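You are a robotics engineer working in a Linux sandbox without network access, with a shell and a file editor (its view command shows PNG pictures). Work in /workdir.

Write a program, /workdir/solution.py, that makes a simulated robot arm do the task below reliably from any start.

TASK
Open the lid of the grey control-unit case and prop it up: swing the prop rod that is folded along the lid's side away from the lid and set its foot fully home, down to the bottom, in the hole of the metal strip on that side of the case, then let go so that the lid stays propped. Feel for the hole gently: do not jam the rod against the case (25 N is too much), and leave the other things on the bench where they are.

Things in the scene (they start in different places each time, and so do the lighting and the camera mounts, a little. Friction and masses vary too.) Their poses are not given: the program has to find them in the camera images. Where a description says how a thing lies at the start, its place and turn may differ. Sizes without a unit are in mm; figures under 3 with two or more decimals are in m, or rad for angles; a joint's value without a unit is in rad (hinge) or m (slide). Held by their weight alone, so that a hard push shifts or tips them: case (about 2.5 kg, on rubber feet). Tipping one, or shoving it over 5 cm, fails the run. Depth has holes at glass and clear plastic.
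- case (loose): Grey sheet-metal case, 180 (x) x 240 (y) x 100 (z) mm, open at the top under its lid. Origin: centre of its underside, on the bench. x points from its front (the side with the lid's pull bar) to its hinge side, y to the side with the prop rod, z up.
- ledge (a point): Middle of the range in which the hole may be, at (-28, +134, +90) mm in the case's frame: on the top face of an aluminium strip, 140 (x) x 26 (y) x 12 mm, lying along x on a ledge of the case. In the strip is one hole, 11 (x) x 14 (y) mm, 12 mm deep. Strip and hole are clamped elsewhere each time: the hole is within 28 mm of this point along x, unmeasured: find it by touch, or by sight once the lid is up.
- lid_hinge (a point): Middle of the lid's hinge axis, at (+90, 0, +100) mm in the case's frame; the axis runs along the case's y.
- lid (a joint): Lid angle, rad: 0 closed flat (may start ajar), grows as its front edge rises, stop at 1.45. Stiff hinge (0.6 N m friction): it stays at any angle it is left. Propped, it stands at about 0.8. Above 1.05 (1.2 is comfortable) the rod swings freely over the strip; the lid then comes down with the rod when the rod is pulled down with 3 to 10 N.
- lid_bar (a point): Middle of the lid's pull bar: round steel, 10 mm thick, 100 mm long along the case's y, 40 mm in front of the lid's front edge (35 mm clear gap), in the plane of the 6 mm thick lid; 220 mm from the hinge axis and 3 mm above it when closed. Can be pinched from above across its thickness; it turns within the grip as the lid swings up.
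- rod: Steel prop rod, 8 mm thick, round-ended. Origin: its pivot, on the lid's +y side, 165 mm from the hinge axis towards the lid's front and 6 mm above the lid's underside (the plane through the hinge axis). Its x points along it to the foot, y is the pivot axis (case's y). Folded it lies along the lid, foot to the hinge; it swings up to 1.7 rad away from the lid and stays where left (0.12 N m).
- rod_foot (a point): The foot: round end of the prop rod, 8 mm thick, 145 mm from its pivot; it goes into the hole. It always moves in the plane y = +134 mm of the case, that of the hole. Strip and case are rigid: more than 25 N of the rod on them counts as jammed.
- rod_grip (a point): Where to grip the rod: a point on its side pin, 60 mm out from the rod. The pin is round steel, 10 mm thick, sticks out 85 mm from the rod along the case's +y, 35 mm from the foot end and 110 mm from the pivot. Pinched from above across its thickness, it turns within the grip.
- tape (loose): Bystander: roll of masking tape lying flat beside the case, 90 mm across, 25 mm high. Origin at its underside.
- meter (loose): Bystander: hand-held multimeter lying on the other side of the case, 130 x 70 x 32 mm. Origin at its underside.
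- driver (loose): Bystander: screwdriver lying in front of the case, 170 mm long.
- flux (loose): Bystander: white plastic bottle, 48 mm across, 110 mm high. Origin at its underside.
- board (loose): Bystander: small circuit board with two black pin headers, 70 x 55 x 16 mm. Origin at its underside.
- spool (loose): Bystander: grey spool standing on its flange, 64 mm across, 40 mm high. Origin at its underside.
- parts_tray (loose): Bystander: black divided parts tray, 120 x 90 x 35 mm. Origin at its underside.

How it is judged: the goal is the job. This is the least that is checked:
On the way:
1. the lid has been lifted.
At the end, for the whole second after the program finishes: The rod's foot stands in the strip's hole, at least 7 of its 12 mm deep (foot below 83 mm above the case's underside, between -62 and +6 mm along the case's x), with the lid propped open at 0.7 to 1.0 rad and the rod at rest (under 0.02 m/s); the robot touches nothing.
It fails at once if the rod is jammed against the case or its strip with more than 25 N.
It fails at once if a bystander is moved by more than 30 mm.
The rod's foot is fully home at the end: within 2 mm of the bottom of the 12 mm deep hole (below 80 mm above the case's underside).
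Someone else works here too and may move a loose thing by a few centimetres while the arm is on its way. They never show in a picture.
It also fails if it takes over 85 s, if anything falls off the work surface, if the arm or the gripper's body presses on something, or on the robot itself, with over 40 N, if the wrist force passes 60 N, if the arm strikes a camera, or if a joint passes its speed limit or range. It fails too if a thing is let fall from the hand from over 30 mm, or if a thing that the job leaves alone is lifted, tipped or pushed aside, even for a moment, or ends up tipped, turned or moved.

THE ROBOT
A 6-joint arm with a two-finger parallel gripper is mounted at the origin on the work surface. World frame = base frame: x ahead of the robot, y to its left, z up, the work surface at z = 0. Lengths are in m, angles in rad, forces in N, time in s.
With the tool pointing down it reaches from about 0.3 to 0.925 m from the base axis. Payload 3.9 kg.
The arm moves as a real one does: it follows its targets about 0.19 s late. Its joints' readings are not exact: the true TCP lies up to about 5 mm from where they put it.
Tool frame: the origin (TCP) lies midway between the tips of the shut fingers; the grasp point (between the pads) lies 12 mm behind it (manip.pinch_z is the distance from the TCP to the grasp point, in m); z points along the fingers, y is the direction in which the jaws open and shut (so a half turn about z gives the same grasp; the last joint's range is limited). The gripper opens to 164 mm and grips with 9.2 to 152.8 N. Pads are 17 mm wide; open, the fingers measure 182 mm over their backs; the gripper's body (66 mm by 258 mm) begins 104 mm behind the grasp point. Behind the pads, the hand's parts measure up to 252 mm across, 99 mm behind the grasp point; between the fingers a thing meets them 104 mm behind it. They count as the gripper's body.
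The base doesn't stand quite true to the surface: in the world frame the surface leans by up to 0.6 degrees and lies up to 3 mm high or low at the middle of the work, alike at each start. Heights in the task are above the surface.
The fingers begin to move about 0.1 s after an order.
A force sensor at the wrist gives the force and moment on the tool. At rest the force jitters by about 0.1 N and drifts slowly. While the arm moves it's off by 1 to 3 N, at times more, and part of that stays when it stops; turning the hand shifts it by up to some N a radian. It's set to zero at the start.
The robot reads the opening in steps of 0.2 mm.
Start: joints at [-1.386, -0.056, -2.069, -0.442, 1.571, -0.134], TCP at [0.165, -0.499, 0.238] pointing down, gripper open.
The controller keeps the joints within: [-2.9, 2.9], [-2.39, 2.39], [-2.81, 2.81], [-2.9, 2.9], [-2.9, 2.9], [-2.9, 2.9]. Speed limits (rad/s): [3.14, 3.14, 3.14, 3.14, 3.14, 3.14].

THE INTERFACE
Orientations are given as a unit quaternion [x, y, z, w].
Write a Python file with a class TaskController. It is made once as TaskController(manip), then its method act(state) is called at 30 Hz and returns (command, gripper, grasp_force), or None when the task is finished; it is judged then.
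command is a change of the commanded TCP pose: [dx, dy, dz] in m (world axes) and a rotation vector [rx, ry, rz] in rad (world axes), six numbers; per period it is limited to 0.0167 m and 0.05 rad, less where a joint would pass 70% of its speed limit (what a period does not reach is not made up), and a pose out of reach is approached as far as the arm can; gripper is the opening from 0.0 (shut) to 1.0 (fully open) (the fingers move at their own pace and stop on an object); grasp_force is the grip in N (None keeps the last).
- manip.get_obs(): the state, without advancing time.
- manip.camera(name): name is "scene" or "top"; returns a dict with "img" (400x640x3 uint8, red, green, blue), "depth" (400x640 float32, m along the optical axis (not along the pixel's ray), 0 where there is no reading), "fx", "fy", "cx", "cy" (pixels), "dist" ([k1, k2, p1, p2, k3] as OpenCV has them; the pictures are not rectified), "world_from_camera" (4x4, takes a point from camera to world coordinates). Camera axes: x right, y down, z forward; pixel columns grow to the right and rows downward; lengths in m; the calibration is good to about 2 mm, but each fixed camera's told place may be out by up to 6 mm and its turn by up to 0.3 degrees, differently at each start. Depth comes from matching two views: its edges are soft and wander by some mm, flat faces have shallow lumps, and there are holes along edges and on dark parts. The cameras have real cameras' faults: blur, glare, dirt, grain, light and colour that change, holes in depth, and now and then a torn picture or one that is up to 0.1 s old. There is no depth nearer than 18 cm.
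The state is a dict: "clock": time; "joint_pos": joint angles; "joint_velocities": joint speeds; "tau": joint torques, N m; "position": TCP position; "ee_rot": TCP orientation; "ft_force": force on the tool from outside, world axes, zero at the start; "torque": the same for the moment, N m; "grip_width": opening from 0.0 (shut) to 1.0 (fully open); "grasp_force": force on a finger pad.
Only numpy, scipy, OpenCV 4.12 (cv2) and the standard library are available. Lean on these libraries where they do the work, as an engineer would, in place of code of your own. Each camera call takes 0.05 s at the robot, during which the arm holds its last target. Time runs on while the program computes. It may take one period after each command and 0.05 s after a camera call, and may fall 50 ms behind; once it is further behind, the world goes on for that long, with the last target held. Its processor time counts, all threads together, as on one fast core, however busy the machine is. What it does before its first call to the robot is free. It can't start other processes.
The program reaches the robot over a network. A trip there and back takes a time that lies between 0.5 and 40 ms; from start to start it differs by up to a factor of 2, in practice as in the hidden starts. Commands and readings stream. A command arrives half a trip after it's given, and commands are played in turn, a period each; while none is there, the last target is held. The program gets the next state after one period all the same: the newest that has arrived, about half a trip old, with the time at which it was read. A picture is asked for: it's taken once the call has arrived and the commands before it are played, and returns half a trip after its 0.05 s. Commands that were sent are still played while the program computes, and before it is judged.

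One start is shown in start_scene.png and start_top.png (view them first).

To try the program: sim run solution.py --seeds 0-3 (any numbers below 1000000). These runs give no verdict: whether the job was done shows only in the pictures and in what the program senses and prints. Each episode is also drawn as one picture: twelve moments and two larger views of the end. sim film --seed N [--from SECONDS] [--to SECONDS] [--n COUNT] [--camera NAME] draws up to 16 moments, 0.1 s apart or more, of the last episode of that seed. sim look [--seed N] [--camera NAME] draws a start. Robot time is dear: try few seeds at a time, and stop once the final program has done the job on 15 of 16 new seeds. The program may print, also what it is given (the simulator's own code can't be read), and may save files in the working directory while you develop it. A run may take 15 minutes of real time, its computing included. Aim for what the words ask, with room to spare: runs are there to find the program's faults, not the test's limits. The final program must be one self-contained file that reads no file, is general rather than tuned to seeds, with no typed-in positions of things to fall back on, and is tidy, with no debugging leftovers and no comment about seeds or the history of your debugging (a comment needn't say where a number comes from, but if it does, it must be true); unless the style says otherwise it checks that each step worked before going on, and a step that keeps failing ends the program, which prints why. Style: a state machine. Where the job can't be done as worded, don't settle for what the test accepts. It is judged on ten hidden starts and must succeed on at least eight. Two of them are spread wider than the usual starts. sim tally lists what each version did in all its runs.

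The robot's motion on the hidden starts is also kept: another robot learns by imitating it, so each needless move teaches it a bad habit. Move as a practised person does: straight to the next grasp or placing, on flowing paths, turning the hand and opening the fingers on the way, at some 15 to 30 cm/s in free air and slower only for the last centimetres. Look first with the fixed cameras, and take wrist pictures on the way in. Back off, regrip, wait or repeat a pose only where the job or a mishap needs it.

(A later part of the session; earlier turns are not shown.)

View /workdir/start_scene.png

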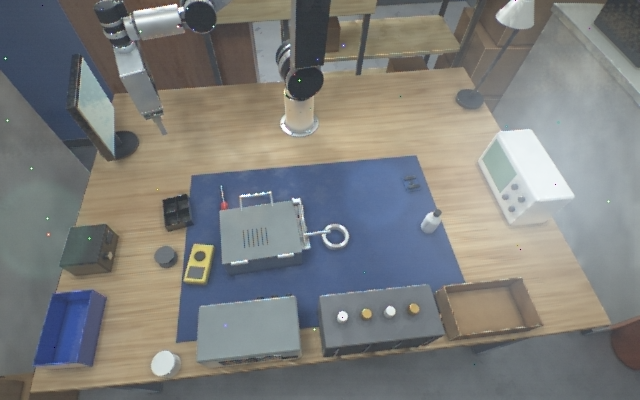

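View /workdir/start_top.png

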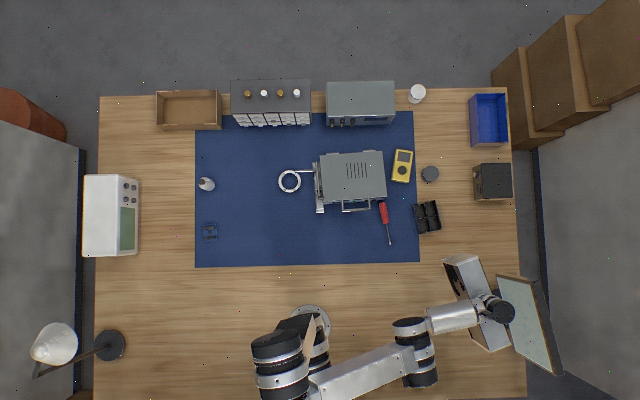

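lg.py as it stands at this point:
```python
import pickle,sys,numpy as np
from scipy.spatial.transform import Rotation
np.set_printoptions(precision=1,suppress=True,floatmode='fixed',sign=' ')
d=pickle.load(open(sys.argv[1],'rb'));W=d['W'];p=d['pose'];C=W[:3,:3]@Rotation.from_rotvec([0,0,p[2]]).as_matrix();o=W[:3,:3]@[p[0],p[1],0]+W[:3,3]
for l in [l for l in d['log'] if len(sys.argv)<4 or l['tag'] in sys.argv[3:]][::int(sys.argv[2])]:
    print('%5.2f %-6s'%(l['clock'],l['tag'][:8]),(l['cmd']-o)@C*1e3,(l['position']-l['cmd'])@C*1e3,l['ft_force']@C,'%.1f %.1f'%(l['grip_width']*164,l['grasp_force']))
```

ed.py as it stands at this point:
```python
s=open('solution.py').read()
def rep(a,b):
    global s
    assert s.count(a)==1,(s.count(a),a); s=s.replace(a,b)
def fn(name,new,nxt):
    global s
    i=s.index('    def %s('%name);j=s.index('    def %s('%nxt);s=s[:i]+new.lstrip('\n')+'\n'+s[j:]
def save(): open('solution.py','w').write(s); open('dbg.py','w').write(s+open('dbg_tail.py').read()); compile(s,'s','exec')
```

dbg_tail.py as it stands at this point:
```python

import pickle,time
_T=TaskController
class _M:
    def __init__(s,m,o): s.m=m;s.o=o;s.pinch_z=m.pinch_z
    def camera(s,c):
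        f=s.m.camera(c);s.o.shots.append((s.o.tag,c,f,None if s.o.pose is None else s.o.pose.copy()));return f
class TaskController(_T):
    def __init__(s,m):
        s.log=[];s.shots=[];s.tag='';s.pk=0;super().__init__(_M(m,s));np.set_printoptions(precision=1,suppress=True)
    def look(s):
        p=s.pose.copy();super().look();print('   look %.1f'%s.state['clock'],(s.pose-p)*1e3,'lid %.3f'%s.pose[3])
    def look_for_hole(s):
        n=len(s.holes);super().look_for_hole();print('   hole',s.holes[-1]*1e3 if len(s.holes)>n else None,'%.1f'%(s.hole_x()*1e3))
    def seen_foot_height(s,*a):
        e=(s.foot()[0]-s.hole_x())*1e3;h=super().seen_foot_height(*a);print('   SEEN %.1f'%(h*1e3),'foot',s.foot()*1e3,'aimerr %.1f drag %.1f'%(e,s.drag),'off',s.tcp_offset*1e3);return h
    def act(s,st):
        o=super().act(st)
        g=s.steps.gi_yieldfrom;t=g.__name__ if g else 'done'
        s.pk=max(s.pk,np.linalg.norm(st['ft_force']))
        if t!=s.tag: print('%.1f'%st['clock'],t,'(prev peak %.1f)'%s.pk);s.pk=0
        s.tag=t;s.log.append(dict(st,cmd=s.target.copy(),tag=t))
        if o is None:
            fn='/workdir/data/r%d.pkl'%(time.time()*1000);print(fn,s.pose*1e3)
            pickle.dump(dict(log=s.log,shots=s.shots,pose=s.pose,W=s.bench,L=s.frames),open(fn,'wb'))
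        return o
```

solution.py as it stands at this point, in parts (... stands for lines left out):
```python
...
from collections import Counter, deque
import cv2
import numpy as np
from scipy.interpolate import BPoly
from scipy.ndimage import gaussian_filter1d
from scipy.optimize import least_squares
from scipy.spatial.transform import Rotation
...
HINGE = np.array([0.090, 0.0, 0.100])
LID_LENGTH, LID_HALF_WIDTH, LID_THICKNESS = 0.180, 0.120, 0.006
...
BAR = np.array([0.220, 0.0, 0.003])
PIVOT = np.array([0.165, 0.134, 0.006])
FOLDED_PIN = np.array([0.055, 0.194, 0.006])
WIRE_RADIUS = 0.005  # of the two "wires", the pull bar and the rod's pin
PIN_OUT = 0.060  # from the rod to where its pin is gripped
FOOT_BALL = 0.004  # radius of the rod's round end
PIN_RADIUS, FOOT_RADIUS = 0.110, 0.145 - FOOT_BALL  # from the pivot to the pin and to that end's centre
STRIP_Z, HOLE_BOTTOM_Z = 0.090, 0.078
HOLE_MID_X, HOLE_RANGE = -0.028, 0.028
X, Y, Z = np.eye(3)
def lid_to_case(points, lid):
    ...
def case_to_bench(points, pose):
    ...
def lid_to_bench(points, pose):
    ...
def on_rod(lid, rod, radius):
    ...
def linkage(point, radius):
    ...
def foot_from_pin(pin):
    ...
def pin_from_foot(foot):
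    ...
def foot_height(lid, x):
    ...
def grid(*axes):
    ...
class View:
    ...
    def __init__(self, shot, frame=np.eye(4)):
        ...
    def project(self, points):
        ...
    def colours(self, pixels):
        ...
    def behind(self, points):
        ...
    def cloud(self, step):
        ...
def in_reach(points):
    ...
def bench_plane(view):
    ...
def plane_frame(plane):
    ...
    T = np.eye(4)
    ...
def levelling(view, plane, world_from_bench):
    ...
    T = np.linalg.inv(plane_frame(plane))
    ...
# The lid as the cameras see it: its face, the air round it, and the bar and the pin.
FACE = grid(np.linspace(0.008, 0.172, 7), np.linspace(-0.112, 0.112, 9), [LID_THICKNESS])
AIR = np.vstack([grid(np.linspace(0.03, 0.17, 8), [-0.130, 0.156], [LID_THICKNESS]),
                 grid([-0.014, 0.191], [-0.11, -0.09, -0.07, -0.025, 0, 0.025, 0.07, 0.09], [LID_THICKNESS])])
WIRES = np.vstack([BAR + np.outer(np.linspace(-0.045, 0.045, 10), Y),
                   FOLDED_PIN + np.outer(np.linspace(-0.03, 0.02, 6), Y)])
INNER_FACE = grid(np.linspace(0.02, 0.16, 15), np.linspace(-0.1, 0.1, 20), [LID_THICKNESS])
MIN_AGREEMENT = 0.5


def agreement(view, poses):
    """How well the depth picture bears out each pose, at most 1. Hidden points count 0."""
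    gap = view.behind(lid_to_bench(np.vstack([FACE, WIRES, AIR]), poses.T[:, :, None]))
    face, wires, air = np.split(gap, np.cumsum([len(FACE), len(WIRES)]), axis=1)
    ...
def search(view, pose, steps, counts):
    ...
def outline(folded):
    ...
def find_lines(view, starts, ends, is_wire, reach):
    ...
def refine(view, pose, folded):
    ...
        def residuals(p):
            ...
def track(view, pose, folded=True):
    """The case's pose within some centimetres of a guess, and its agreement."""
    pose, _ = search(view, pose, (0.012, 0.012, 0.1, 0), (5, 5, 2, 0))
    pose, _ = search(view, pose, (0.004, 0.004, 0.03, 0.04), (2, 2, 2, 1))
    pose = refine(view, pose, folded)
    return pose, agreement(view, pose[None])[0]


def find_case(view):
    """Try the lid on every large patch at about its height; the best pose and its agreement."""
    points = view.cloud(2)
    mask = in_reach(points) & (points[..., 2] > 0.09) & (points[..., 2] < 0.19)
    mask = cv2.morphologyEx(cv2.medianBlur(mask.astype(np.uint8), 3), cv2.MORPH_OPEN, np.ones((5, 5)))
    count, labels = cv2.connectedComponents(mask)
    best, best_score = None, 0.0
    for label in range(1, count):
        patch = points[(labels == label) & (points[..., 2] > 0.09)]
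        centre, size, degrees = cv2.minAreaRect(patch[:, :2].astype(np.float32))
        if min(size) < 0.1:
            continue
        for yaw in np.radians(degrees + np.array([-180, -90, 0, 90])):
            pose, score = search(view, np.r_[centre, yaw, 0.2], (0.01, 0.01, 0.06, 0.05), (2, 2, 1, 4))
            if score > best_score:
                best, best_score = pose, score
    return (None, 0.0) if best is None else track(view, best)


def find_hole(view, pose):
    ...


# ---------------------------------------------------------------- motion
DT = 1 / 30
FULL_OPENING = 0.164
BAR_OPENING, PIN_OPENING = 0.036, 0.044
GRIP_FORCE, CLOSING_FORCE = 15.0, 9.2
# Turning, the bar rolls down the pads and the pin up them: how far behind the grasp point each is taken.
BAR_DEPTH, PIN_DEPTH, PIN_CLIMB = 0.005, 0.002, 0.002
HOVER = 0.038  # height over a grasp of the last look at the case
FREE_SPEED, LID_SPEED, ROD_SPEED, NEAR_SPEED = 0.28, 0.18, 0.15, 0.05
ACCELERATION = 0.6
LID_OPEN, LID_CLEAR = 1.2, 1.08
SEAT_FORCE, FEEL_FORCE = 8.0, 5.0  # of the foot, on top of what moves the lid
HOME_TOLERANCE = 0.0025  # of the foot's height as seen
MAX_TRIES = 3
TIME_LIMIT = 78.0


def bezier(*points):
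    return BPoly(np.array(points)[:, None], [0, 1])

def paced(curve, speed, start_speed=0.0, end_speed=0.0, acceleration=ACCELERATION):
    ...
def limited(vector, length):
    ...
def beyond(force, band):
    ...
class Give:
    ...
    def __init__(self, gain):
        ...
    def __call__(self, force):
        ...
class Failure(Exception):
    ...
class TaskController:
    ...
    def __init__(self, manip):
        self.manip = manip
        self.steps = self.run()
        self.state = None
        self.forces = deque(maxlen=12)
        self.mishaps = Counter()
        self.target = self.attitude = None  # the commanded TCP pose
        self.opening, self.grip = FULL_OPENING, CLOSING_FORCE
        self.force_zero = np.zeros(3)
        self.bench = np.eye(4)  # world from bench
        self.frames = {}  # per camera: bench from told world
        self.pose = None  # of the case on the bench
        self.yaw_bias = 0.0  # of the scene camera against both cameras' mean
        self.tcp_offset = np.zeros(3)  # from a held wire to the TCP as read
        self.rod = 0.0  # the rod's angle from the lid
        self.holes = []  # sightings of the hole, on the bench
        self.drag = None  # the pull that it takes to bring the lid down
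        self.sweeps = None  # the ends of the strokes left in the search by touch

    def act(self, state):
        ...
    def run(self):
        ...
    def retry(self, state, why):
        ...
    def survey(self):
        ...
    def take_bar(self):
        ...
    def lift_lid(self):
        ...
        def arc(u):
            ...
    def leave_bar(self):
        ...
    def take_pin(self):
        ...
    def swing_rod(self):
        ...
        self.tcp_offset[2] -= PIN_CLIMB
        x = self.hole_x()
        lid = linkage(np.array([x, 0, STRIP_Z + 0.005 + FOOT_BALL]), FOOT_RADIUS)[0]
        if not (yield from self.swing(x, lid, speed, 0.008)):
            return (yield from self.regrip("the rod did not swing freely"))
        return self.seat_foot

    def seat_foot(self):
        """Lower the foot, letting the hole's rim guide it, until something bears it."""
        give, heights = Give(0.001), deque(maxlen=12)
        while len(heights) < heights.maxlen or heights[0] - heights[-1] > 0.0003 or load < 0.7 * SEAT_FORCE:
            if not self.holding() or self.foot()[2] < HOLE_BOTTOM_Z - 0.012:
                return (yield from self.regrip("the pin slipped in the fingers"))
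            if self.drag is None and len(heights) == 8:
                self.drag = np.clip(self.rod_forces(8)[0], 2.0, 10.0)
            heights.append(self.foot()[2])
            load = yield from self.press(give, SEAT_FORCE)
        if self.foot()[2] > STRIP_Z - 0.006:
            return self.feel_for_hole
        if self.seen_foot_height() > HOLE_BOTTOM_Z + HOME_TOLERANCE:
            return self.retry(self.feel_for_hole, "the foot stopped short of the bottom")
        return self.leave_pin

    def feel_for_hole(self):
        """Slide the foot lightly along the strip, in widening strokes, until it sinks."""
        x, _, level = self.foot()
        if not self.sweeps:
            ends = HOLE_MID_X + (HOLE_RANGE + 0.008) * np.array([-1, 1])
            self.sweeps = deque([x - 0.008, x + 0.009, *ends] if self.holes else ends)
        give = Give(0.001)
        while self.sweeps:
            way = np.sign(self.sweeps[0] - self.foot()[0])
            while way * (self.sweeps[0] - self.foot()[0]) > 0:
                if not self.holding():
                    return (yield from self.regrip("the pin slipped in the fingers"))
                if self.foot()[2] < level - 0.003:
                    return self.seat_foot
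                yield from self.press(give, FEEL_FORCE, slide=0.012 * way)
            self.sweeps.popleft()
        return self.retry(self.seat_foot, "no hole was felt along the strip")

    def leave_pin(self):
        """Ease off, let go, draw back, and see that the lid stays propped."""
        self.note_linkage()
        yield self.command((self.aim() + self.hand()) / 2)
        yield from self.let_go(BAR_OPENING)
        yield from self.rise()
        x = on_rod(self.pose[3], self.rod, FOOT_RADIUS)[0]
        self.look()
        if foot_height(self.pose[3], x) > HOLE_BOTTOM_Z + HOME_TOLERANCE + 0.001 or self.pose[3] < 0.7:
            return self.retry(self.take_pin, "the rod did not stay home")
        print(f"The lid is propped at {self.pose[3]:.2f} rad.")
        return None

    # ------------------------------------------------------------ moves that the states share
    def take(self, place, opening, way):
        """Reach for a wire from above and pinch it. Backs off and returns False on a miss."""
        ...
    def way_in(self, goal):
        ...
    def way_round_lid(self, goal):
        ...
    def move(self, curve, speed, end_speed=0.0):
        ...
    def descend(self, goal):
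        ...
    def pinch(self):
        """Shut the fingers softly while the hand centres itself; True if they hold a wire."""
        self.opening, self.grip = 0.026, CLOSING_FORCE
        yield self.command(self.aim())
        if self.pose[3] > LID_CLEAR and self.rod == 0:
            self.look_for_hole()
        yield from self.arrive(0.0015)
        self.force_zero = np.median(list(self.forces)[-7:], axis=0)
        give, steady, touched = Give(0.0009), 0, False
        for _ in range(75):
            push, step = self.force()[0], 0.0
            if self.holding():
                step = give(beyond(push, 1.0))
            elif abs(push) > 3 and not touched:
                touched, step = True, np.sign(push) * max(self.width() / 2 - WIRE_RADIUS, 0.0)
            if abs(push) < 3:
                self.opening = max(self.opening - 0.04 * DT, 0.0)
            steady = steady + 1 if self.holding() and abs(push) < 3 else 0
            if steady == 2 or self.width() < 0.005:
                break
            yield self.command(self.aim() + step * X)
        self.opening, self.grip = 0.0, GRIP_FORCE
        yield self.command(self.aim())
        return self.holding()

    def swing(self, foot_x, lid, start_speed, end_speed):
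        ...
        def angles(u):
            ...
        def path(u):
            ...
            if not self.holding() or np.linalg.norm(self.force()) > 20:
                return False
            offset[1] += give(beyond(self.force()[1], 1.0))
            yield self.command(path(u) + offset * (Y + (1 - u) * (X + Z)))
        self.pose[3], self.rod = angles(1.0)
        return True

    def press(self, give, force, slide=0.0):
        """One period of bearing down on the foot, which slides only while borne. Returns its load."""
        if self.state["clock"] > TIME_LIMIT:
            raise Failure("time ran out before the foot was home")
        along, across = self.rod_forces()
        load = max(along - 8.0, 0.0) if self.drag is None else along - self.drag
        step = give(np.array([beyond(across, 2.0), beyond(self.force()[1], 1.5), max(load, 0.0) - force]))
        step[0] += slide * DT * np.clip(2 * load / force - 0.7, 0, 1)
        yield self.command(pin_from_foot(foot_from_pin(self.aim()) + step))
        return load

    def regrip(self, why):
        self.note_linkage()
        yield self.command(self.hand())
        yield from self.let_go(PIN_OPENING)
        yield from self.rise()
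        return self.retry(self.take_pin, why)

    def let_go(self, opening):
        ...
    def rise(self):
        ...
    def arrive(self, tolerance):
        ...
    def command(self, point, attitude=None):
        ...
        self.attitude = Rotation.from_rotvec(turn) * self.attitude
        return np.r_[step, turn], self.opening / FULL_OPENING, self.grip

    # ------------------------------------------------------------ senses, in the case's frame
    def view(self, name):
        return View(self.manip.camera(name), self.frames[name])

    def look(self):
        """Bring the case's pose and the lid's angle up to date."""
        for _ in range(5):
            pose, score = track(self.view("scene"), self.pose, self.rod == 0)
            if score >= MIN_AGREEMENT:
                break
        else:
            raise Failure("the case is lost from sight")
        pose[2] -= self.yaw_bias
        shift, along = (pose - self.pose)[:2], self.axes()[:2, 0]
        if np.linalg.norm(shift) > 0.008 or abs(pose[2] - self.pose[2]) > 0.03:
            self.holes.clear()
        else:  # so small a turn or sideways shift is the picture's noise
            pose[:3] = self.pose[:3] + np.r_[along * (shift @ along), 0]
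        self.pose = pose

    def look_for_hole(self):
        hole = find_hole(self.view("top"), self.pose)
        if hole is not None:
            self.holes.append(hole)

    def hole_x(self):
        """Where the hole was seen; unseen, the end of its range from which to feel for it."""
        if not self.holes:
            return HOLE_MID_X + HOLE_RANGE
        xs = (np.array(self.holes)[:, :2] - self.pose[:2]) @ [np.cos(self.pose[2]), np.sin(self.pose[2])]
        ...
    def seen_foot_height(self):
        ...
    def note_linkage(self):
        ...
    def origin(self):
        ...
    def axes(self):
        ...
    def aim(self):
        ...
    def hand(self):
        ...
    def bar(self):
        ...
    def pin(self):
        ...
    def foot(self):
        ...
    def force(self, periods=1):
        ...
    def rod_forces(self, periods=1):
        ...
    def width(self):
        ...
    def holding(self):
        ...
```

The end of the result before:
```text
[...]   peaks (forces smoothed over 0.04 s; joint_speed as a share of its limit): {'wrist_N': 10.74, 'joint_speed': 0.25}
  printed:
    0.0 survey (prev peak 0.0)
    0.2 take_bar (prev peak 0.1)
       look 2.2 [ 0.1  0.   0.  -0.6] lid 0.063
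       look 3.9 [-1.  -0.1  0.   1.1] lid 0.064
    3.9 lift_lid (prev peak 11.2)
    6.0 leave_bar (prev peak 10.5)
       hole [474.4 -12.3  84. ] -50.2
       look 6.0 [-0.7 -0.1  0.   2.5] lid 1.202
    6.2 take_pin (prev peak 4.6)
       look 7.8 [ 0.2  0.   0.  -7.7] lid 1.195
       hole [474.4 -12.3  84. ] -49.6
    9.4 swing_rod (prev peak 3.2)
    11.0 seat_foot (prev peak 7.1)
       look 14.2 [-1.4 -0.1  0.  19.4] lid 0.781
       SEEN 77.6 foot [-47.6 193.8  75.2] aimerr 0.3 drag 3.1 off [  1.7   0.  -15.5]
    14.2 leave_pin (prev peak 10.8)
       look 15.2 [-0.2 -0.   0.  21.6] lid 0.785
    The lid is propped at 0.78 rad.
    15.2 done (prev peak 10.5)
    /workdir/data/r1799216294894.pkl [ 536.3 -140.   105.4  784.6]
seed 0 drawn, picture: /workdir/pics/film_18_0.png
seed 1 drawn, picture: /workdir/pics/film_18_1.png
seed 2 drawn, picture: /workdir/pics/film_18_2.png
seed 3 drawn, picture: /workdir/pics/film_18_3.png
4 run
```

```bash
cd /workdir; python3 lg.py data/r1799216294894.pkl 3 lift_lid leave_bar seat_foot leave_pin; python3 lg.py data/r1799216294022.pkl 1 take_bar | tail -22;  python3 lg.py data/r1799216295585.pkl 1 take_bar | tail -22
```

```bash
cd /workdir; sim run dbg.py --seeds 4-9 | grep -v -e printed -e survey -e drawn
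```

```text
 3.92 lift_lid [-124.7    0.0  100.8] [-0.8  0.1 -0.7] [-0.7  0.4  1.0] 9.4 15.0
 4.07 lift_lid [-124.7    0.0  104.3] [-0.9  0.1 -4.3] [-2.6  0.7  1.0] 9.4 15.0
 4.17 lift_lid [-123.6   -0.0  111.2] [ -2.0   0.2 -10.5] [ 1.9 -0.9 -5.6] 9.4 15.0
 4.27 lift_lid [-122.1   -0.0  121.5] [ -3.1   0.2 -17.2] [-0.2 -1.1 -5.8] 9.4 15.0
 4.37 lift_lid [-119.5   -0.0  135.2] [ -4.9   0.2 -24.2] [-3.2 -1.0 -5.4] 9.4 15.0
 4.47 lift_lid [-115.3   -0.0  151.8] [ -7.7   0.2 -31.2] [-4.7  0.7 -4.5] 9.4 15.0
 4.57 lift_lid [-109.9    0.2  168.9] [-10.7   0.0 -35.4] [-7.4  2.1 -3.9] 9.4 15.0
 4.67 lift_lid [-103.2    0.3  185.5] [-13.4  -0.2 -36.7] [-8.4  2.2 -2.6] 9.4 15.0
 4.77 lift_lid [-94.9   0.5 201.4] [-16.3  -0.4 -36.2] [-7.5  3.0 -4.1] 9.4 15.0
 4.87 lift_lid [-84.8   0.8 216.5] [-19.3  -0.6 -34.6] [-4.2  3.3 -4.5] 9.4 15.0
 4.97 lift_lid [-73.9   0.7 230.9] [-21.8  -0.5 -32.9] [-4.4  1.0 -3.9] 9.4 15.0
 5.07 lift_lid [-61.3   0.6 243.9] [-24.6  -0.4 -30.3] [ 1.7 -1.5 -6.2] 9.4 15.0
 5.17 lift_lid [-48.1   0.6 256.2] [-26.8  -0.4 -27.8] [ 0.1 -0.9 -6.1] 9.4 15.0
 5.27 lift_lid [-34.2   0.6 267.7] [-28.7  -0.4 -25.9] [-3.2 -0.3 -3.2] 9.4 15.0
 5.37 lift_lid [-19.5   0.6 277.7] [-30.5  -0.4 -23.4] [-1.6  0.5 -3.3] 9.4 15.0
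 5.47 lift_lid [ -6.3   0.6 285.2] [-30.0  -0.4 -19.5] [-2.3  0.8 -5.7] 9.4 15.0
 5.57 lift_lid [   4.3    0.6  290.2] [-26.7  -0.4 -14.7] [-0.1 -0.2 -5.1] 9.4 15.0
 5.67 lift_lid [  11.8    0.6  293.6] [-21.4  -0.4 -10.5] [-2.0  0.2 -3.6] 9.4 15.0
 5.77 lift_lid [  16.2    0.6  295.2] [-15.4  -0.4  -6.7] [-1.5 -0.7 -4.8] 9.4 15.0
 5.87 lift_lid [  17.5    0.6  295.4] [-8.9 -0.4 -3.3] [-1.4  0.1 -5.4] 9.4 15.0
 5.97 leave_ba [  17.5    0.6  295.4] [-3.9 -0.4 -1.1] [-1.9 -0.2 -3.5] 9.4 15.0
 6.17 leave_ba [  17.5    0.6  295.4] [ 0.0 -0.1  0.8] [ 0.1 -0.0  0.3] 18.6 0.0
11.07 seat_foo [-37.2 194.0 112.3] [ 1.5 -0.0  4.1] [ 1.5  0.8  1.6] 9.4 15.0
11.18 seat_foo [-37.4 194.0 111.6] [ 0.8 -0.0  2.7] [ 1.4  0.6  2.4] 9.4 15.0
11.28 seat_foo [-37.5 194.0 110.8] [ 0.6 -0.0  2.2] [ 1.1  0.6  2.6] 9.4 15.0
11.38 seat_foo [-37.7 194.0 110.2] [ 0.5 -0.0  1.9] [ 1.2  0.7  3.2] 9.4 15.0
11.47 seat_foo [-37.8 194.0 109.5] [ 0.5 -0.0  1.8] [ 0.7  0.6  2.9] 9.4 15.0
11.57 seat_foo [-38.0 194.0 108.8] [ 0.4 -0.1  1.7] [ 0.9  0.8  3.0] 9.4 15.0
11.68 seat_foo [-38.1 194.0 108.1] [ 0.4 -0.1  1.7] [ 0.9  0.5  3.1] 9.4 15.0
11.78 seat_foo [-38.3 194.0 107.4] [ 0.4 -0.1  1.7] [ 0.7  0.6  3.1] 9.4 15.0
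11.88 seat_foo [-38.4 194.0 106.6] [ 0.3 -0.1  1.7] [ 1.3  0.8  2.9] 9.4 15.0
11.97 seat_foo [-38.6 194.0 105.9] [ 0.3 -0.1  1.7] [ 1.1  1.0  2.7] 9.4 15.0
12.07 seat_foo [-38.8 194.0 105.2] [ 0.3 -0.1  1.7] [ 0.9  0.7  2.9] 9.4 15.0
12.18 seat_foo [-38.9 194.0 104.5] [ 0.3 -0.1  1.6] [ 1.2  0.9  3.1] 9.4 15.0
12.28 seat_foo [-39.0 194.0 103.9] [ 0.3 -0.1  1.6] [ 1.0  1.0  3.2] 9.4 15.0
12.38 seat_foo [-39.2 194.0 103.2] [ 0.3 -0.1  1.6] [ 0.7  1.2  3.2] 9.4 15.0
12.47 seat_foo [-39.3 194.0 102.4] [ 0.3 -0.1  1.6] [ 0.6  0.9  3.0] 9.4 15.0
12.57 seat_foo [-39.5 194.0 101.7] [ 0.3 -0.1  1.7] [ 1.0  1.3  2.8] 9.4 15.0
12.68 seat_foo [-39.6 194.0 101.0] [ 0.3 -0.1  1.7] [ 0.9  1.3  3.0] 9.4 15.0
12.78 seat_foo [-39.8 194.0 100.3] [ 0.3 -0.1  1.6] [ 0.7  1.1  3.1] 9.4 15.0
12.88 seat_foo [-39.9 194.0  99.6] [ 0.3 -0.1  1.6] [ 0.7  1.3  3.0] 9.4 15.0
12.97 seat_foo [-40.1 194.0  98.8] [ 0.3 -0.1  1.7] [ 0.9  1.4  2.9] 9.4 15.0
13.07 seat_foo [-40.2 194.0  98.1] [ 0.3 -0.1  1.7] [ 0.6  1.1  3.0] 9.4 15.0
13.18 seat_foo [-40.4 194.0  97.4] [ 0.3 -0.1  1.7] [ 0.9  1.3  2.8] 9.4 15.0
13.28 seat_foo [-40.5 194.0  96.6] [ 0.3 -0.1  1.7] [ 0.4  0.8  3.0] 9.4 15.0
13.38 seat_foo [-40.7 194.0  96.0] [ 0.3 -0.1  1.6] [ 1.1  1.2  3.0] 9.4 15.0
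13.47 seat_foo [-40.8 194.0  95.2] [ 0.3 -0.2  1.7] [ 0.9  1.2  2.9] 9.4 15.0
13.57 seat_foo [-41.0 194.0  94.4] [ 0.3 -0.2  1.8] [ 0.6  1.4  2.5] 9.4 15.0
13.68 seat_foo [-41.1 194.0  93.7] [ 0.3 -0.2  1.7] [ 0.8  1.4  2.8] 9.4 15.0
13.78 seat_foo [-41.2 194.0  93.5] [ 0.4 -0.2  1.3] [-1.1  1.4  6.8] 9.4 15.0
13.88 seat_foo [-41.5 194.1  93.5] [ 0.8 -0.2  0.9] [-3.0  1.7 10.2] 9.4 15.0
13.97 seat_foo [-41.6 194.1  93.4] [ 0.9 -0.3  0.9] [-2.0  1.8 10.1] 9.2 15.0
14.07 seat_foo [-41.7 194.1  93.4] [ 0.9 -0.3  0.9] [-1.5  1.7 10.3] 9.2 15.0
14.18 seat_foo [-41.7 194.1  93.3] [ 0.9 -0.3  0.9] [-0.8  1.5 10.4] 9.2 15.0
14.32 leave_pi [-41.2 194.0  93.8] [ 0.5 -0.2  0.5] [-0.6  1.6 10.4] 9.2 15.0
14.43 leave_pi [-41.2 194.0  93.8] [ 0.5 -0.2  0.5] [-0.5  1.6 10.4] 9.2 15.0
14.53 leave_pi [-41.2 194.0  93.8] [-0.4 -0.4 -0.2] [-0.2  0.4 -0.5] 18.6 0.0
14.62 leave_pi [-41.2 194.0  97.0] [-0.6 -0.5 -3.6] [-0.1  0.0 -0.2] 31.8 0.0
14.72 leave_pi [-41.2 194.0 106.1] [ -1.5  -0.3 -12.7] [-0.8  0.2 -1.3] 35.6 0.0
14.82 leave_pi [-41.2 194.0 119.5] [ -1.4  -0.3 -22.1] [-0.5 -0.3 -1.4] 36.1 0.0
14.93 leave_pi [-41.2 194.0 128.6] [ -0.9  -0.4 -22.1] [-0.6 -0.5 -0.9] 36.1 0.0
15.03 leave_pi [-41.2 194.0 131.8] [ -0.5  -0.5 -14.7] [-0.7 -1.0 -0.4] 36.1 0.0
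15.12 leave_pi [-41.2 194.0 131.8] [-0.3 -0.5 -6.6] [ 0.5 -0.1  1.0] 36.1 0.0
 3.53 take_bar [-125.9    0.0  113.5] [ 0.0 -0.2  0.4] [ 0.4 -0.3  0.1] 24.4 0.0
 3.57 take_bar [-125.9    0.0  113.5] [ 0.0 -0.2  0.4] [ 0.2 -0.2  0.1] 23.3 0.0
 3.60 take_bar [-125.9    0.0  113.5] [ 0.0 -0.2  0.3] [ 0.2 -0.3  0.2] 21.9 0.0
 3.63 take_bar [-125.9    0.0  113.5] [ 0.0 -0.2  0.3] [ 0.2 -0.3  0.2] 20.6 0.0
 3.67 take_bar [-125.9    0.0  113.5] [ 0.0 -0.2  0.3] [ 0.2 -0.4  0.2] 19.3 0.0
 3.70 take_bar [-125.9    0.0  113.5] [ 0.0 -0.2  0.3] [ 0.1 -0.3  0.2] 17.9 0.0
 3.73 take_bar [-125.9    0.0  113.5] [ 0.0 -0.2  0.3] [ 0.1 -0.4  0.2] 16.6 0.0
 3.77 take_bar [-125.9    0.0  113.5] [ 0.0 -0.2  0.2] [ 0.1 -0.2  0.2] 15.2 0.0
 3.80 take_bar [-125.9    0.0  113.5] [ 0.0 -0.2  0.2] [ 0.2 -0.3  0.3] 13.9 0.0
 3.83 take_bar [-125.9    0.0  113.5] [ 0.0 -0.2  0.2] [ 0.1 -0.2  0.2] 12.8 0.0
 3.87 take_bar [-126.1    0.0  113.5] [ 0.1 -0.2  0.2] [-7.3  0.1  3.0] 11.4 3.7
 3.90 take_bar [-126.7    0.0  113.5] [ 0.1 -0.3 -0.2] [-11.0   2.1   2.3] 10.1 5.3
 3.93 take_bar [-126.5    0.0  113.5] [-0.4 -0.2 -0.4] [-6.5  0.2  1.2] 9.6 9.2
 3.97 take_bar [-126.6    0.0  113.5] [-0.3 -0.2 -0.4] [-6.5 -0.1  1.4] 9.6 9.2
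 4.00 take_bar [-126.7    0.0  113.5] [-0.2 -0.2 -0.4] [-5.4 -0.6  1.7] 9.6 9.2
 4.03 take_bar [-126.7    0.0  113.5] [-0.2 -0.2 -0.4] [-4.6 -1.4  1.6] 9.6 9.2
 4.07 take_bar [-126.8    0.0  113.5] [-0.2 -0.2 -0.5] [-4.0 -1.8  1.5] 9.6 9.2
 4.10 take_bar [-126.8    0.0  113.5] [-0.1 -0.2 -0.5] [-3.9 -1.9  1.5] 9.6 9.2
 4.13 take_bar [-126.9    0.0  113.5] [-0.0 -0.2 -0.5] [-3.8 -2.0  1.5] 9.6 9.2
 4.17 take_bar [-127.0    0.0  113.5] [ 0.0 -0.2 -0.5] [-3.7 -2.2  1.2] 9.6 9.2
 4.20 take_bar [-127.0    0.0  113.5] [ 0.0 -0.1 -0.4] [-2.9 -3.0  0.1] 9.6 9.2
 4.23 take_bar [-127.0    0.0  113.5] [ 0.0 -0.1 -0.4] [-1.8 -3.7 -1.4] 9.6 9.2
 3.70 take_bar [-125.3    0.0  115.4] [ 0.1 -0.2  0.3] [-0.1  0.1 -0.1] 20.6 0.0
 3.73 take_bar [-125.3    0.0  115.4] [ 0.1 -0.2  0.3] [-0.0  0.1 -0.2] 19.3 0.0
 3.77 take_bar [-125.3    0.0  115.4] [ 0.1 -0.2  0.3] [-0.1  0.1 -0.1] 17.9 0.0
 3.80 take_bar [-125.3    0.0  115.4] [ 0.1 -0.2  0.2] [ 0.0  0.1 -0.2] 16.6 0.0
 3.83 take_bar [-122.6    0.0  115.4] [-2.5 -0.1  0.3] [ 6.7 -0.8 -3.4] 15.5 3.2
 3.87 take_bar [-122.6    0.0  115.4] [-2.3 -0.0  0.4] [ 7.1 -0.7 -5.6] 14.1 3.6
 3.90 take_bar [-122.6    0.0  115.4] [-2.2  0.1  0.4] [ 7.4 -1.0 -3.9] 12.8 4.0
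 3.93 take_bar [-122.4    0.0  115.4] [-2.1  0.1  0.3] [ 7.5 -0.6 -2.2] 11.4 4.2
 3.97 take_bar [-122.4    0.0  115.4] [-1.7  0.1  0.3] [ 5.9 -0.8 -0.2] 10.7 2.9
 4.00 take_bar [-122.4    0.0  115.4] [-1.5  0.2  0.1] [ 2.7 -0.9  0.4] 10.3 1.4
 4.03 take_bar [-122.4    0.0  115.4] [-1.3  0.2 -0.1] [ 0.8 -0.6  0.7] 10.3 0.5
 4.07 take_bar [-122.4    0.0  115.4] [-1.2  0.3 -0.2] [ 0.1  0.2  0.2] 10.1 0.0
 4.10 take_bar [-122.4    0.0  115.4] [-1.1  0.3 -0.4] [-0.4  0.1  0.2] 10.1 0.3
 4.13 take_bar [-123.2    0.0  115.4] [-0.4  0.3 -0.5] [-2.7 -0.1  0.7] 9.6 9.2
 4.17 take_bar [-123.4    0.0  115.4] [-0.2  0.3 -0.6] [-4.0  0.5  1.3] 9.6 9.2
 4.20 take_bar [-123.5    0.0  115.4] [-0.0  0.3 -0.7] [-4.3  0.9  1.3] 9.6 9.2
 4.23 take_bar [-123.6    0.0  115.4] [ 0.0  0.3 -0.7] [-4.1  0.9  1.3] 9.6 9.2
 4.27 take_bar [-123.7    0.0  115.4] [ 0.1  0.3 -0.7] [-4.0  1.0  1.3] 9.6 9.2
 4.30 take_bar [-123.8    0.0  115.4] [ 0.2  0.3 -0.7] [-3.9  1.1  1.3] 9.6 9.2
 4.33 take_bar [-123.8    0.0  115.4] [ 0.2  0.3 -0.7] [-3.0  0.9 -0.6] 9.6 9.2
 4.37 take_bar [-123.6    0.0  115.4] [ 0.0  0.3 -0.6] [-1.3  0.6 -3.7] 9.6 9.2
 4.40 take_bar [-123.6    0.0  115.4] [ 0.0  0.3 -0.6] [-0.5  0.5 -4.9] 9.6 9.2
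```

```text
seed 4: ran (16.35 s, 0.07 s of it while the program computed)
  peaks (forces smoothed over 0.04 s; joint_speed as a share of its limit): {'wrist_N': 11.97, 'joint_speed': 0.25}
    0.2 take_bar (prev peak 0.1)
       look 2.3 [-0.  -0.   0.  -0.8] lid 0.101
       look 4.1 [-0.7 -0.1  0.   0. ] lid 0.101
    4.1 lift_lid (prev peak 9.1)
    6.1 leave_bar (prev peak 10.9)
       hole [488.9  53.1  84. ] -24.8
       look 6.1 [-0.1 -0.   0.   2.8] lid 1.203
    6.3 take_pin (prev peak 4.1)
       look 7.9 [ 0.  0.  0. -5.] lid 1.198
       hole [489.   52.6  84. ] -24.7
    9.6 swing_rod (prev peak 3.8)
    11.0 seat_foot (prev peak 7.1)
       look 14.1 [-1.5 -0.2  0.  23.1] lid 0.806
       SEEN 78.2 foot [-22.3 193.6  75.7] aimerr 0.4 drag 3.8 off [  7.    0.  -15.5]
    14.1 leave_pin (prev peak 12.0)
       look 15.0 [ 0.2  0.   0.  20.3] lid 0.803
    The lid is propped at 0.80 rad.
    15.0 done (prev peak 12.0)
    /workdir/data/r1799216681012.pkl [531.3 -77.2 143.4 803.5]
seed 5: ran (17.31 s, 0.06 s of it while the program computed)
  peaks (forces smoothed over 0.04 s; joint_speed as a share of its limit): {'wrist_N': 12.93, 'joint_speed': 0.26}
    0.2 take_bar (prev peak 0.1)
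       look 2.6 [ 0.2 -0.   0.  -2. ] lid 0.055
       look 4.5 [-1.1  0.   0.   1.4] lid 0.057
    4.5 lift_lid (prev peak 10.3)
    6.6 leave_bar (prev peak 13.9)
       hole [543.3  94.3  84. ] -53.4
       look 6.6 [-1.   0.   0.  13.3] lid 1.213
    6.8 take_pin (prev peak 5.9)
       look 8.4 [ 0.5 -0.   0.  -8. ] lid 1.205
       hole None -52.9
    10.2 swing_rod (prev peak 8.4)
    11.8 seat_foot (prev peak 6.3)
       look 15.0 [ 0.1 -0.   0.  20.2] lid 0.769
       SEEN 77.0 foot [-52.7 193.4  74.1] aimerr 0.2 drag 3.7 off [  3.1   0.  -15.5]
    15.0 leave_pin (prev peak 13.0)
       look 16.0 [ 1.  -0.   0.  14.1] lid 0.763
    The lid is propped at 0.76 rad.
    16.0 done (prev peak 13.2)
    /workdir/data/r1799216680578.pkl [596.6 -40.5  -5.  763.1]
seed 6: ran (16.03 s, 0.05 s of it while the program computed)
  peaks (forces smoothed over 0.04 s; joint_speed as a share of its limit): {'wrist_N': 13.83, 'joint_speed': 0.24}
    0.2 take_bar (prev peak 0.1)
       look 2.0 [-0.2 -0.   0.   6.5] lid 0.093
       look 4.1 [-0.1 -0.   0.  -0.8] lid 0.092
    4.1 lift_lid (prev peak 10.3)
    6.1 leave_bar (prev peak 8.7)
       hole [ 565.3 -100.7   84. ] -0.8
       look 6.1 [-1.4 -0.1  0.  -0.2] lid 1.200
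    6.3 take_pin (prev peak 3.9)
       look 7.9 [ 0.1  0.   0.  -1.2] lid 1.199
       hole [ 564.8 -100.7   84. ] 0.3
    9.6 swing_rod (prev peak 3.7)
    10.8 seat_foot (prev peak 7.6)
       look 13.8 [0.5 0.  0.  8.6] lid 0.786
       SEEN 78.1 foot [  1.9 193.8  77.4] aimerr 2.3 drag 4.3 off [  0.5   0.  -15.5]
    13.8 leave_pin (prev peak 13.7)
       look 14.7 [0. 0. 0. 7.] lid 0.785
    The lid is propped at 0.79 rad.
    14.7 done (prev peak 13.9)
    /workdir/data/r1799216679378.pkl [ 570.1 -235.1   35.3  785.3]
seed 7: ran (16.37 s, 0.06 s of it while the program computed)
  peaks (forces smoothed over 0.04 s; joint_speed as a share of its limit): {'wrist_N': 11.95, 'joint_speed': 0.26}
    0.2 take_bar (prev peak 0.0)
       look 2.4 [ 0.  -0.   0.  -1.7] lid 0.068
       look 4.2 [-0.   0.   0.  -1.1] lid 0.067
    4.2 lift_lid (prev peak 10.4)
    6.3 leave_bar (prev peak 11.9)
       hole [563.7  20.   84. ] -6.7
       look 6.3 [-1.   0.   0.   6.5] lid 1.207
    6.5 take_pin (prev peak 4.5)
       look 8.1 [ 0.  -0.   0.  -8.3] lid 1.198
       hole [563.8  20.   84. ] -5.7
    9.7 swing_rod (prev peak 3.9)
    11.0 seat_foot (prev peak 8.3)
       look 14.1 [-1.1  0.   0.  16.4] lid 0.797
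       SEEN 78.3 foot [ -3.9 193.6  76.6] aimerr 0.4 drag 4.1 off [  5.7   0.  -15.5]
    14.1 leave_pin (prev peak 12.1)
       look 15.0 [-0.2  0.   0.  25.9] lid 0.805
    The lid is propped at 0.81 rad.
    15.0 done (prev peak 12.1)
    /workdir/data/r1799216680115.pkl [ 567.2 -113.5   -7.1  805.2]
seed 8: ran (16.89 s, 0.07 s of it while the program computed)
  peaks (forces smoothed over 0.04 s; joint_speed as a share of its limit): {'wrist_N': 12.37, 'joint_speed': 0.24}
    0.2 take_bar (prev peak 0.1)
       look 2.6 [0.6 0.1 0.  9.8] lid 0.062
       look 4.6 [-0.8 -0.1  0.  -9.7] lid 0.052
    4.6 lift_lid (prev peak 9.3)
    6.7 leave_bar (prev peak 11.1)
       hole [536.7 117.   84. ] -6.2
       look 6.8 [-0.2 -0.   0.  -4.8] lid 1.195
    7.0 take_pin (prev peak 5.0)
       look 8.5 [0.1 0.  0.  2.3] lid 1.197
       hole [536.4 117.5  84. ] -6.2
    10.3 swing_rod (prev peak 4.4)
    11.6 seat_foot (prev peak 7.0)
       look 14.6 [-1.1 -0.2  0.  19.9] lid 0.796
       SEEN 78.1 foot [ -4.2 193.8  76.1] aimerr 0.5 drag 5.0 off [  0.3   0.  -15.5]
    14.6 leave_pin (prev peak 12.5)
       look 15.5 [-0.2 -0.   0.  23.9] lid 0.799
    The lid is propped at 0.80 rad.
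    15.5 done (prev peak 12.2)
    /workdir/data/r1799216701086.pkl [564.5 -13.6 174.4 798.6]
seed 9: ran (16.67 s, 0.05 s of it while the program computed)
  peaks (forces smoothed over 0.04 s; joint_speed as a share of its limit): {'wrist_N': 11.97, 'joint_speed': 0.26}
    0.2 take_bar (prev peak 0.1)
       look 2.4 [0.4 0.  0.  1.2] lid 0.114
       look 4.4 [-0.1 -0.   0.  -5.3] lid 0.108
    4.4 lift_lid (prev peak 9.9)
    6.4 leave_bar (prev peak 9.6)
       hole [557.5  25.5  84. ] -21.0
       look 6.4 [-0.3 -0.   0.   2. ] lid 1.202
    6.6 take_pin (prev peak 4.8)
       look 8.2 [ 0.2  0.   0.  -9.7] lid 1.192
       hole [557.8  25.5  84. ] -20.8
    9.9 swing_rod (prev peak 3.2)
    11.2 seat_foot (prev peak 6.7)
       look 14.4 [-1.4 -0.   0.  18.3] lid 0.802
       SEEN 77.7 foot [-18.6 193.5  75.7] aimerr 0.4 drag 3.8 off [  0.7   0.  -15.5]
    14.4 leave_pin (prev peak 11.7)
       look 15.3 [ 0.5  0.   0.  17.8] lid 0.801
    The lid is propped at 0.80 rad.
    15.3 done (prev peak 11.8)
    /workdir/data/r1799216701401.pkl [ 581.7 -108.3   30.7  800.8]
6 run
```

```bash
cd /workdir; python3 - <<'E'
t=open('dbg_tail.py').read()
t=t.replace("e=(s.foot()[0]-s.hole_x())*1e3;","e=(a[0]-s.hole_x())*1e3;")
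open('dbg_tail.py','w').write(t)
from ed import *
rep("""# Turning, the bar rolls down the pads and the pin up them: how far behind the grasp point each is taken.
BAR_DEPTH, PIN_DEPTH, PIN_CLIMB = 0.005, 0.002, 0.002
""","""BAR_DEPTH, PIN_DEPTH = 0.005, 0.002  # behind the grasp point; the bar deeper, as it rolls down the pads
PIN_CLIMB = 0.004  # how far the pin works its way up the pads during the swing
""")
rep("HOME_TOLERANCE = 0.0025  # of the foot's height as seen\n","HOME_Z = HOLE_BOTTOM_Z + 0.002\n")
rep("        self.sweeps = None  # the ends of the strokes left in the search by touch\n","")
fn('seat_foot','''
    def seat_foot(self):
        """Lower the foot, letting the hole's rim guide it, until something bears it."""
        give, heights = Give(0.001), deque(maxlen=12)
        while True:
            if not self.holding() or self.foot()[2] < HOLE_BOTTOM_Z - 0.012:
                return (yield from self.regrip("the pin slipped in the fingers"))
            if self.drag is None and len(heights) == 9:
                self.drag = np.clip(self.rod_forces(5)[0], 2.0, 10.0)
            heights.append(self.foot()[2])
            load = yield from self.press(give, SEAT_FORCE)
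            if len(heights) == heights.maxlen and heights[0] - heights[-1] < 0.0003 and load > 0.7 * SEAT_FORCE:
                break
        self.note_linkage()
        height = self.seen_foot_height(self.foot()[0])
        if height < HOME_Z:
            return self.leave_pin
        if height < STRIP_Z - 0.005:
            return self.retry(self.ease_foot, "the foot stopped short of the bottom")
        return self.retry(self.feel_for_hole, "the foot came down beside the hole")

    def feel_for_hole(self):
        """Slide the foot along the strip until it sinks: near where the hole was seen, then all over."""
        x = self.foot()[0]
        near = [x - 0.008, x + 0.009] if self.holes else []
        self.holes.clear()
        yield from self.slide(near + [HOLE_MID_X - HOLE_RANGE - 0.008, HOLE_MID_X + HOLE_RANGE + 0.008])
        return self.seat_foot

    def ease_foot(self):
        """Rock a foot that sticks in the hole."""
        yield from self.slide(self.foot()[0] + np.array([-0.001, 0.001, 0.0]))
        return self.seat_foot

    def leave_pin(self):
        """Let go, draw back, and see that the lid stays propped."""
        x = self.foot()[0]
        yield from self.let_go(BAR_OPENING)
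        yield from self.rise()
        if self.seen_foot_height(x) > HOME_Z + 0.001 or self.pose[3] < 0.7:
            return self.retry(self.take_pin, "the rod did not stay home")
        print(f"The lid is propped at {self.pose[3]:.2f} rad.")
        return None

    # ------------------------------------------------------------ moves that the states share''','take')
rep('''    def press(self''','''    def slide(self, ends):
        """Draw the foot lightly to each x in turn, or until a wall stops it. Ends if the foot sinks."""
        give, level = Give(0.001), self.foot()[2]
        for end in ends:
            way = np.sign(end - self.foot()[0])
            while way * (end - self.foot()[0]) > 0 and way * self.rod_forces(3)[1] > -9:
                if not self.holding() or self.foot()[2] < level - 0.003:
                    return
                yield from self.press(give, FEEL_FORCE, sliding=0.012 * way)

    def press(self''')
rep("force, slide=0.0","force, sliding=0.0");rep("+= slide *","+= sliding *")
rep("self.holding() and abs(push) < 3 else","self.holding() and abs(push) < 4.5 else")
fn('look','''
    def look(self):
        """Bring the case's pose up to date. It takes two pictures alike to show that it has moved."""
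        last = None
        for _ in range(12):
            pose, score = track(self.view("scene"), self.pose, self.rod == 0)
            pose[2] -= self.yaw_bias
            if score < MIN_AGREEMENT:
                continue
            if alike(pose, self.pose):
                along = self.axes()[:2, 0]  # a slight turn or sideways shift is the picture's noise
                pose[:3] = self.pose[:3] + np.r_[along * ((pose - self.pose)[:2] @ along), 0]
                break
            if last is not None and alike(pose, last):
                self.holes.clear()
                break
            last = pose
        else:
            raise Failure("the case is lost from sight")
        self.pose = pose
''','look_for_hole')
fn('seen_foot_height','''
    def seen_foot_height(self, x):
        """The foot's height as the lid's angle gives it; of three pictures if the first is not home."""
        heights = []
        for _ in range(3):
            self.look()
            heights.append(foot_height(self.pose[3], x))
            if heights[0] < HOME_Z:
                break
        return np.median(heights)
''','note_linkage')
rep('''def find_case(''','''def alike(pose, other):
    """Whether two poses differ by no more than two pictures of the same scene may."""
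    change = np.abs(pose - other)
    return np.hypot(*change[:2]) < 0.008 and change[2] < 0.03 and change[3] < 0.06


def find_case(''')
rep("MIN_AGREEMENT = 0.5","MIN_AGREEMENT = 0.45")
save()
E
mk(){ cat dbg.py > f_$1.py; cat >> f_$1.py; }
mk a <<'E'
_D=TaskController
class TaskController(_D):   # stale pose before both last looks; hole misplaced -6 mm
    def survey(s):
        n=yield from super().survey(); s.pose+=[.03,-.025,.1,0]; return n
    def leave_bar(s):
        n=yield from super().leave_bar(); s.pose+=[-.025,.02,0,0]; return n
    def hole_x(s): return super().hole_x()-.006
E
mk b <<'E'
_D=TaskController
class TaskController(_D):   # first descent onto the lid; first pin grasp misses; hole misplaced +4 mm; one false "short"
    n=0;k=0
    def descend(s,g):
        s.n+=1
        return (yield from super().descend(g+X*{1:.03,3:-.035}.get(s.n,0)))
    def hole_x(s): return super().hole_x()+.004
    def seen_foot_height(s,x):
        h=super().seen_foot_height(x)
        if h<.08: s.k+=1
        return .082 if s.k==1 else h
E
(sim run f_a.py --seeds 4; sim run f_b.py --seeds 3)| grep -v -e printed -e survey -e drawn
cat > t6.py <<'E'
from solution import *
import solution,pickle,glob
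np.set_printoptions(precision=2,suppress=True)
for fn in sorted(glob.glob('data/r*'))[2:12]:
    d=pickle.load(open(fn,'rb'));v=View(d['shots'][0][2],d['L']['top'])
    rec=[];o=solution.search
    def sp(*a):
        r=o(*a);rec.append(r[1]);return r
    solution.search=sp;find_case(v);solution.search=o
    P=v.cloud(2);m=(P[...,0]>.7)&(P[...,0]<1)&(abs(P[...,1])<.5)
    print(np.sort(rec[:-2])[::-1][:4],np.array([track(View(s[2],d['L']['scene']),s[3])[1] for s in d['shots'][2:] if s[1]=='scene']),np.percentile(P[m][:,2],99.5).round(3))
E
python3 t6.py
```

```text
seed 4: ran (17.96 s, 0.07 s of it while the program computed)
  peaks (forces smoothed over 0.04 s; joint_speed as a share of its limit): {'wrist_N': 13.14, 'joint_speed': 0.23}
    0.2 take_bar (prev peak 0.1)
       look 2.3 [-29.7  25.  -98.2  -0.4] lid 0.102
       look 2.9 [-0.2 -0.   0.   0.5] lid 0.102
       look 4.8 [-1.  -0.1  0.   3.7] lid 0.106
    4.8 lift_lid (prev peak 10.3)
    6.7 leave_bar (prev peak 10.7)
       hole [488.4  53.   84. ] -30.9
       look 6.8 [-0.6 -0.1  0.   1. ] lid 1.201
    7.0 take_pin (prev peak 3.8)
       look 8.6 [ 24.8 -17.4  -1.8  -5.7] lid 1.195
       look 9.1 [-0.1 -0.   0.   0.8] lid 1.196
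       hole [488.6  52.7  84. ] -30.4
    10.8 swing_rod (prev peak 3.3)
    12.2 seat_foot (prev peak 5.8)
       look 15.7 [-1.3 -0.2  0.   3.5] lid 0.804
       SEEN 78.1 foot [-25.2 193.6  77.7] aimerr 3.6 drag 3.7 off [  6.5   0.  -17.5]
    15.7 leave_pin (prev peak 13.4)
       look 16.6 [-0.2 -0.   0.   4.2] lid 0.808
       SEEN 78.5 foot [-36.3 194.  113.2] aimerr 4.0 drag 3.7 off [  6.5   0.  -17.5]
    The lid is propped at 0.81 rad.
    16.6 done (prev peak 13.3)
    /workdir/data/r1799216765780.pkl [530.1 -74.7 143.3 808.1]
1 run
seed 3: ran (23.13 s, 0.06 s of it while the program computed)
  peaks (forces smoothed over 0.04 s; joint_speed as a share of its limit): {'wrist_N': 36.32, 'joint_speed': 0.25}
    0.2 take_bar (prev peak 0.1)
       look 2.2 [ 0.1  0.   0.  -0.6] lid 0.063
    Trying again: the pull bar was missed.
       look 4.4 [  0.7   0.1   0.  -58.4] lid 0.004
       look 4.7 [-0.3 -0.   0.  -3.9] lid 0.000
       look 6.7 [-1.  -0.1  0.  -1.4] lid -0.001
    6.7 lift_lid (prev peak 42.5)
    8.9 leave_bar (prev peak 10.7)
       hole [474.9 -12.3  84. ] -46.1
       look 8.9 [ -1.8  -0.2   0.  -24.4] lid 1.176
    9.1 take_pin (prev peak 10.7)
       look 10.7 [ 1.3  0.1  0.  24.7] lid 1.200
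    Trying again: the rod's pin was missed.
       look 12.7 [-0.4 -0.   0.  -7.4] lid 1.193
       hole [474.7 -12.3  84. ] -45.3
    14.4 swing_rod (prev peak 21.3)
    15.9 seat_foot (prev peak 7.7)
       look 19.1 [-0.9 -0.1  0.   1. ] lid 0.783
       SEEN 77.9 foot [-47.  193.8  77.7] aimerr -2.9 drag 4.4 off [  1.8   0.  -17.5]
    Trying again: the foot stopped short of the bottom.
    19.1 ease_foot (prev peak 11.9)
    20.1 seat_foot (prev peak 13.3)
       look 20.9 [-0.1 -0.   0.   0.2] lid 0.781
       SEEN 77.5 foot [-47.1 193.8  77.5] aimerr -2.9 drag 4.4 off [  1.8   0.  -17.5]
    20.9 leave_pin (prev peak 15.4)
       look 21.8 [-0.1 -0.   0.   1.7] lid 0.783
       SEEN 77.7 foot [-57.  194.3 112.1] aimerr -2.9 drag 4.4 off [  1.8   0.  -17.5]
    The lid is propped at 0.78 rad.
    21.8 done (prev peak 12.8)
    /workdir/data/r1799216794846.pkl [ 536.8 -140.   105.4  782.5]
1 run
[0.85 0.49 0.41 0.39] [0.86 0.83 0.77 0.94 0.9  0.89] 0.182
[0.92 0.64 0.47 0.47] [0.85 0.83 0.8  0.92 0.88 0.9 ] 0.185
[0.89 0.64 0.48 0.42] [0.86 0.77 0.77 0.9  0.91 0.9 ] 0.181
[0.93 0.58 0.43 0.4 ] [0.88 0.82 0.78 0.91 0.89 0.91] 0.183
[0.89 0.61 0.44 0.4 ] [0.91 0.84 0.81 0.81 0.86 0.86] 0.183
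[0.9  0.61 0.47 0.41] [0.89 0.83 0.77 0.9  0.89 0.91] 0.184
[0.94 0.69 0.47 0.47] [0.84 0.81 0.75 0.91 0.9  0.9 ] 0.183
[0.9  0.59 0.43 0.43] [0.88 0.8  0.78 0.89 0.9  0.91] 0.185
[0.88 0.67 0.47 0.43] [0.87 0.82 0.77 0.94 0.89 0.89] 0.18
[0.89 0.53 0.41 0.36] [0.89 0.83 0.76 0.86 0.9  0.86] 0.182
```

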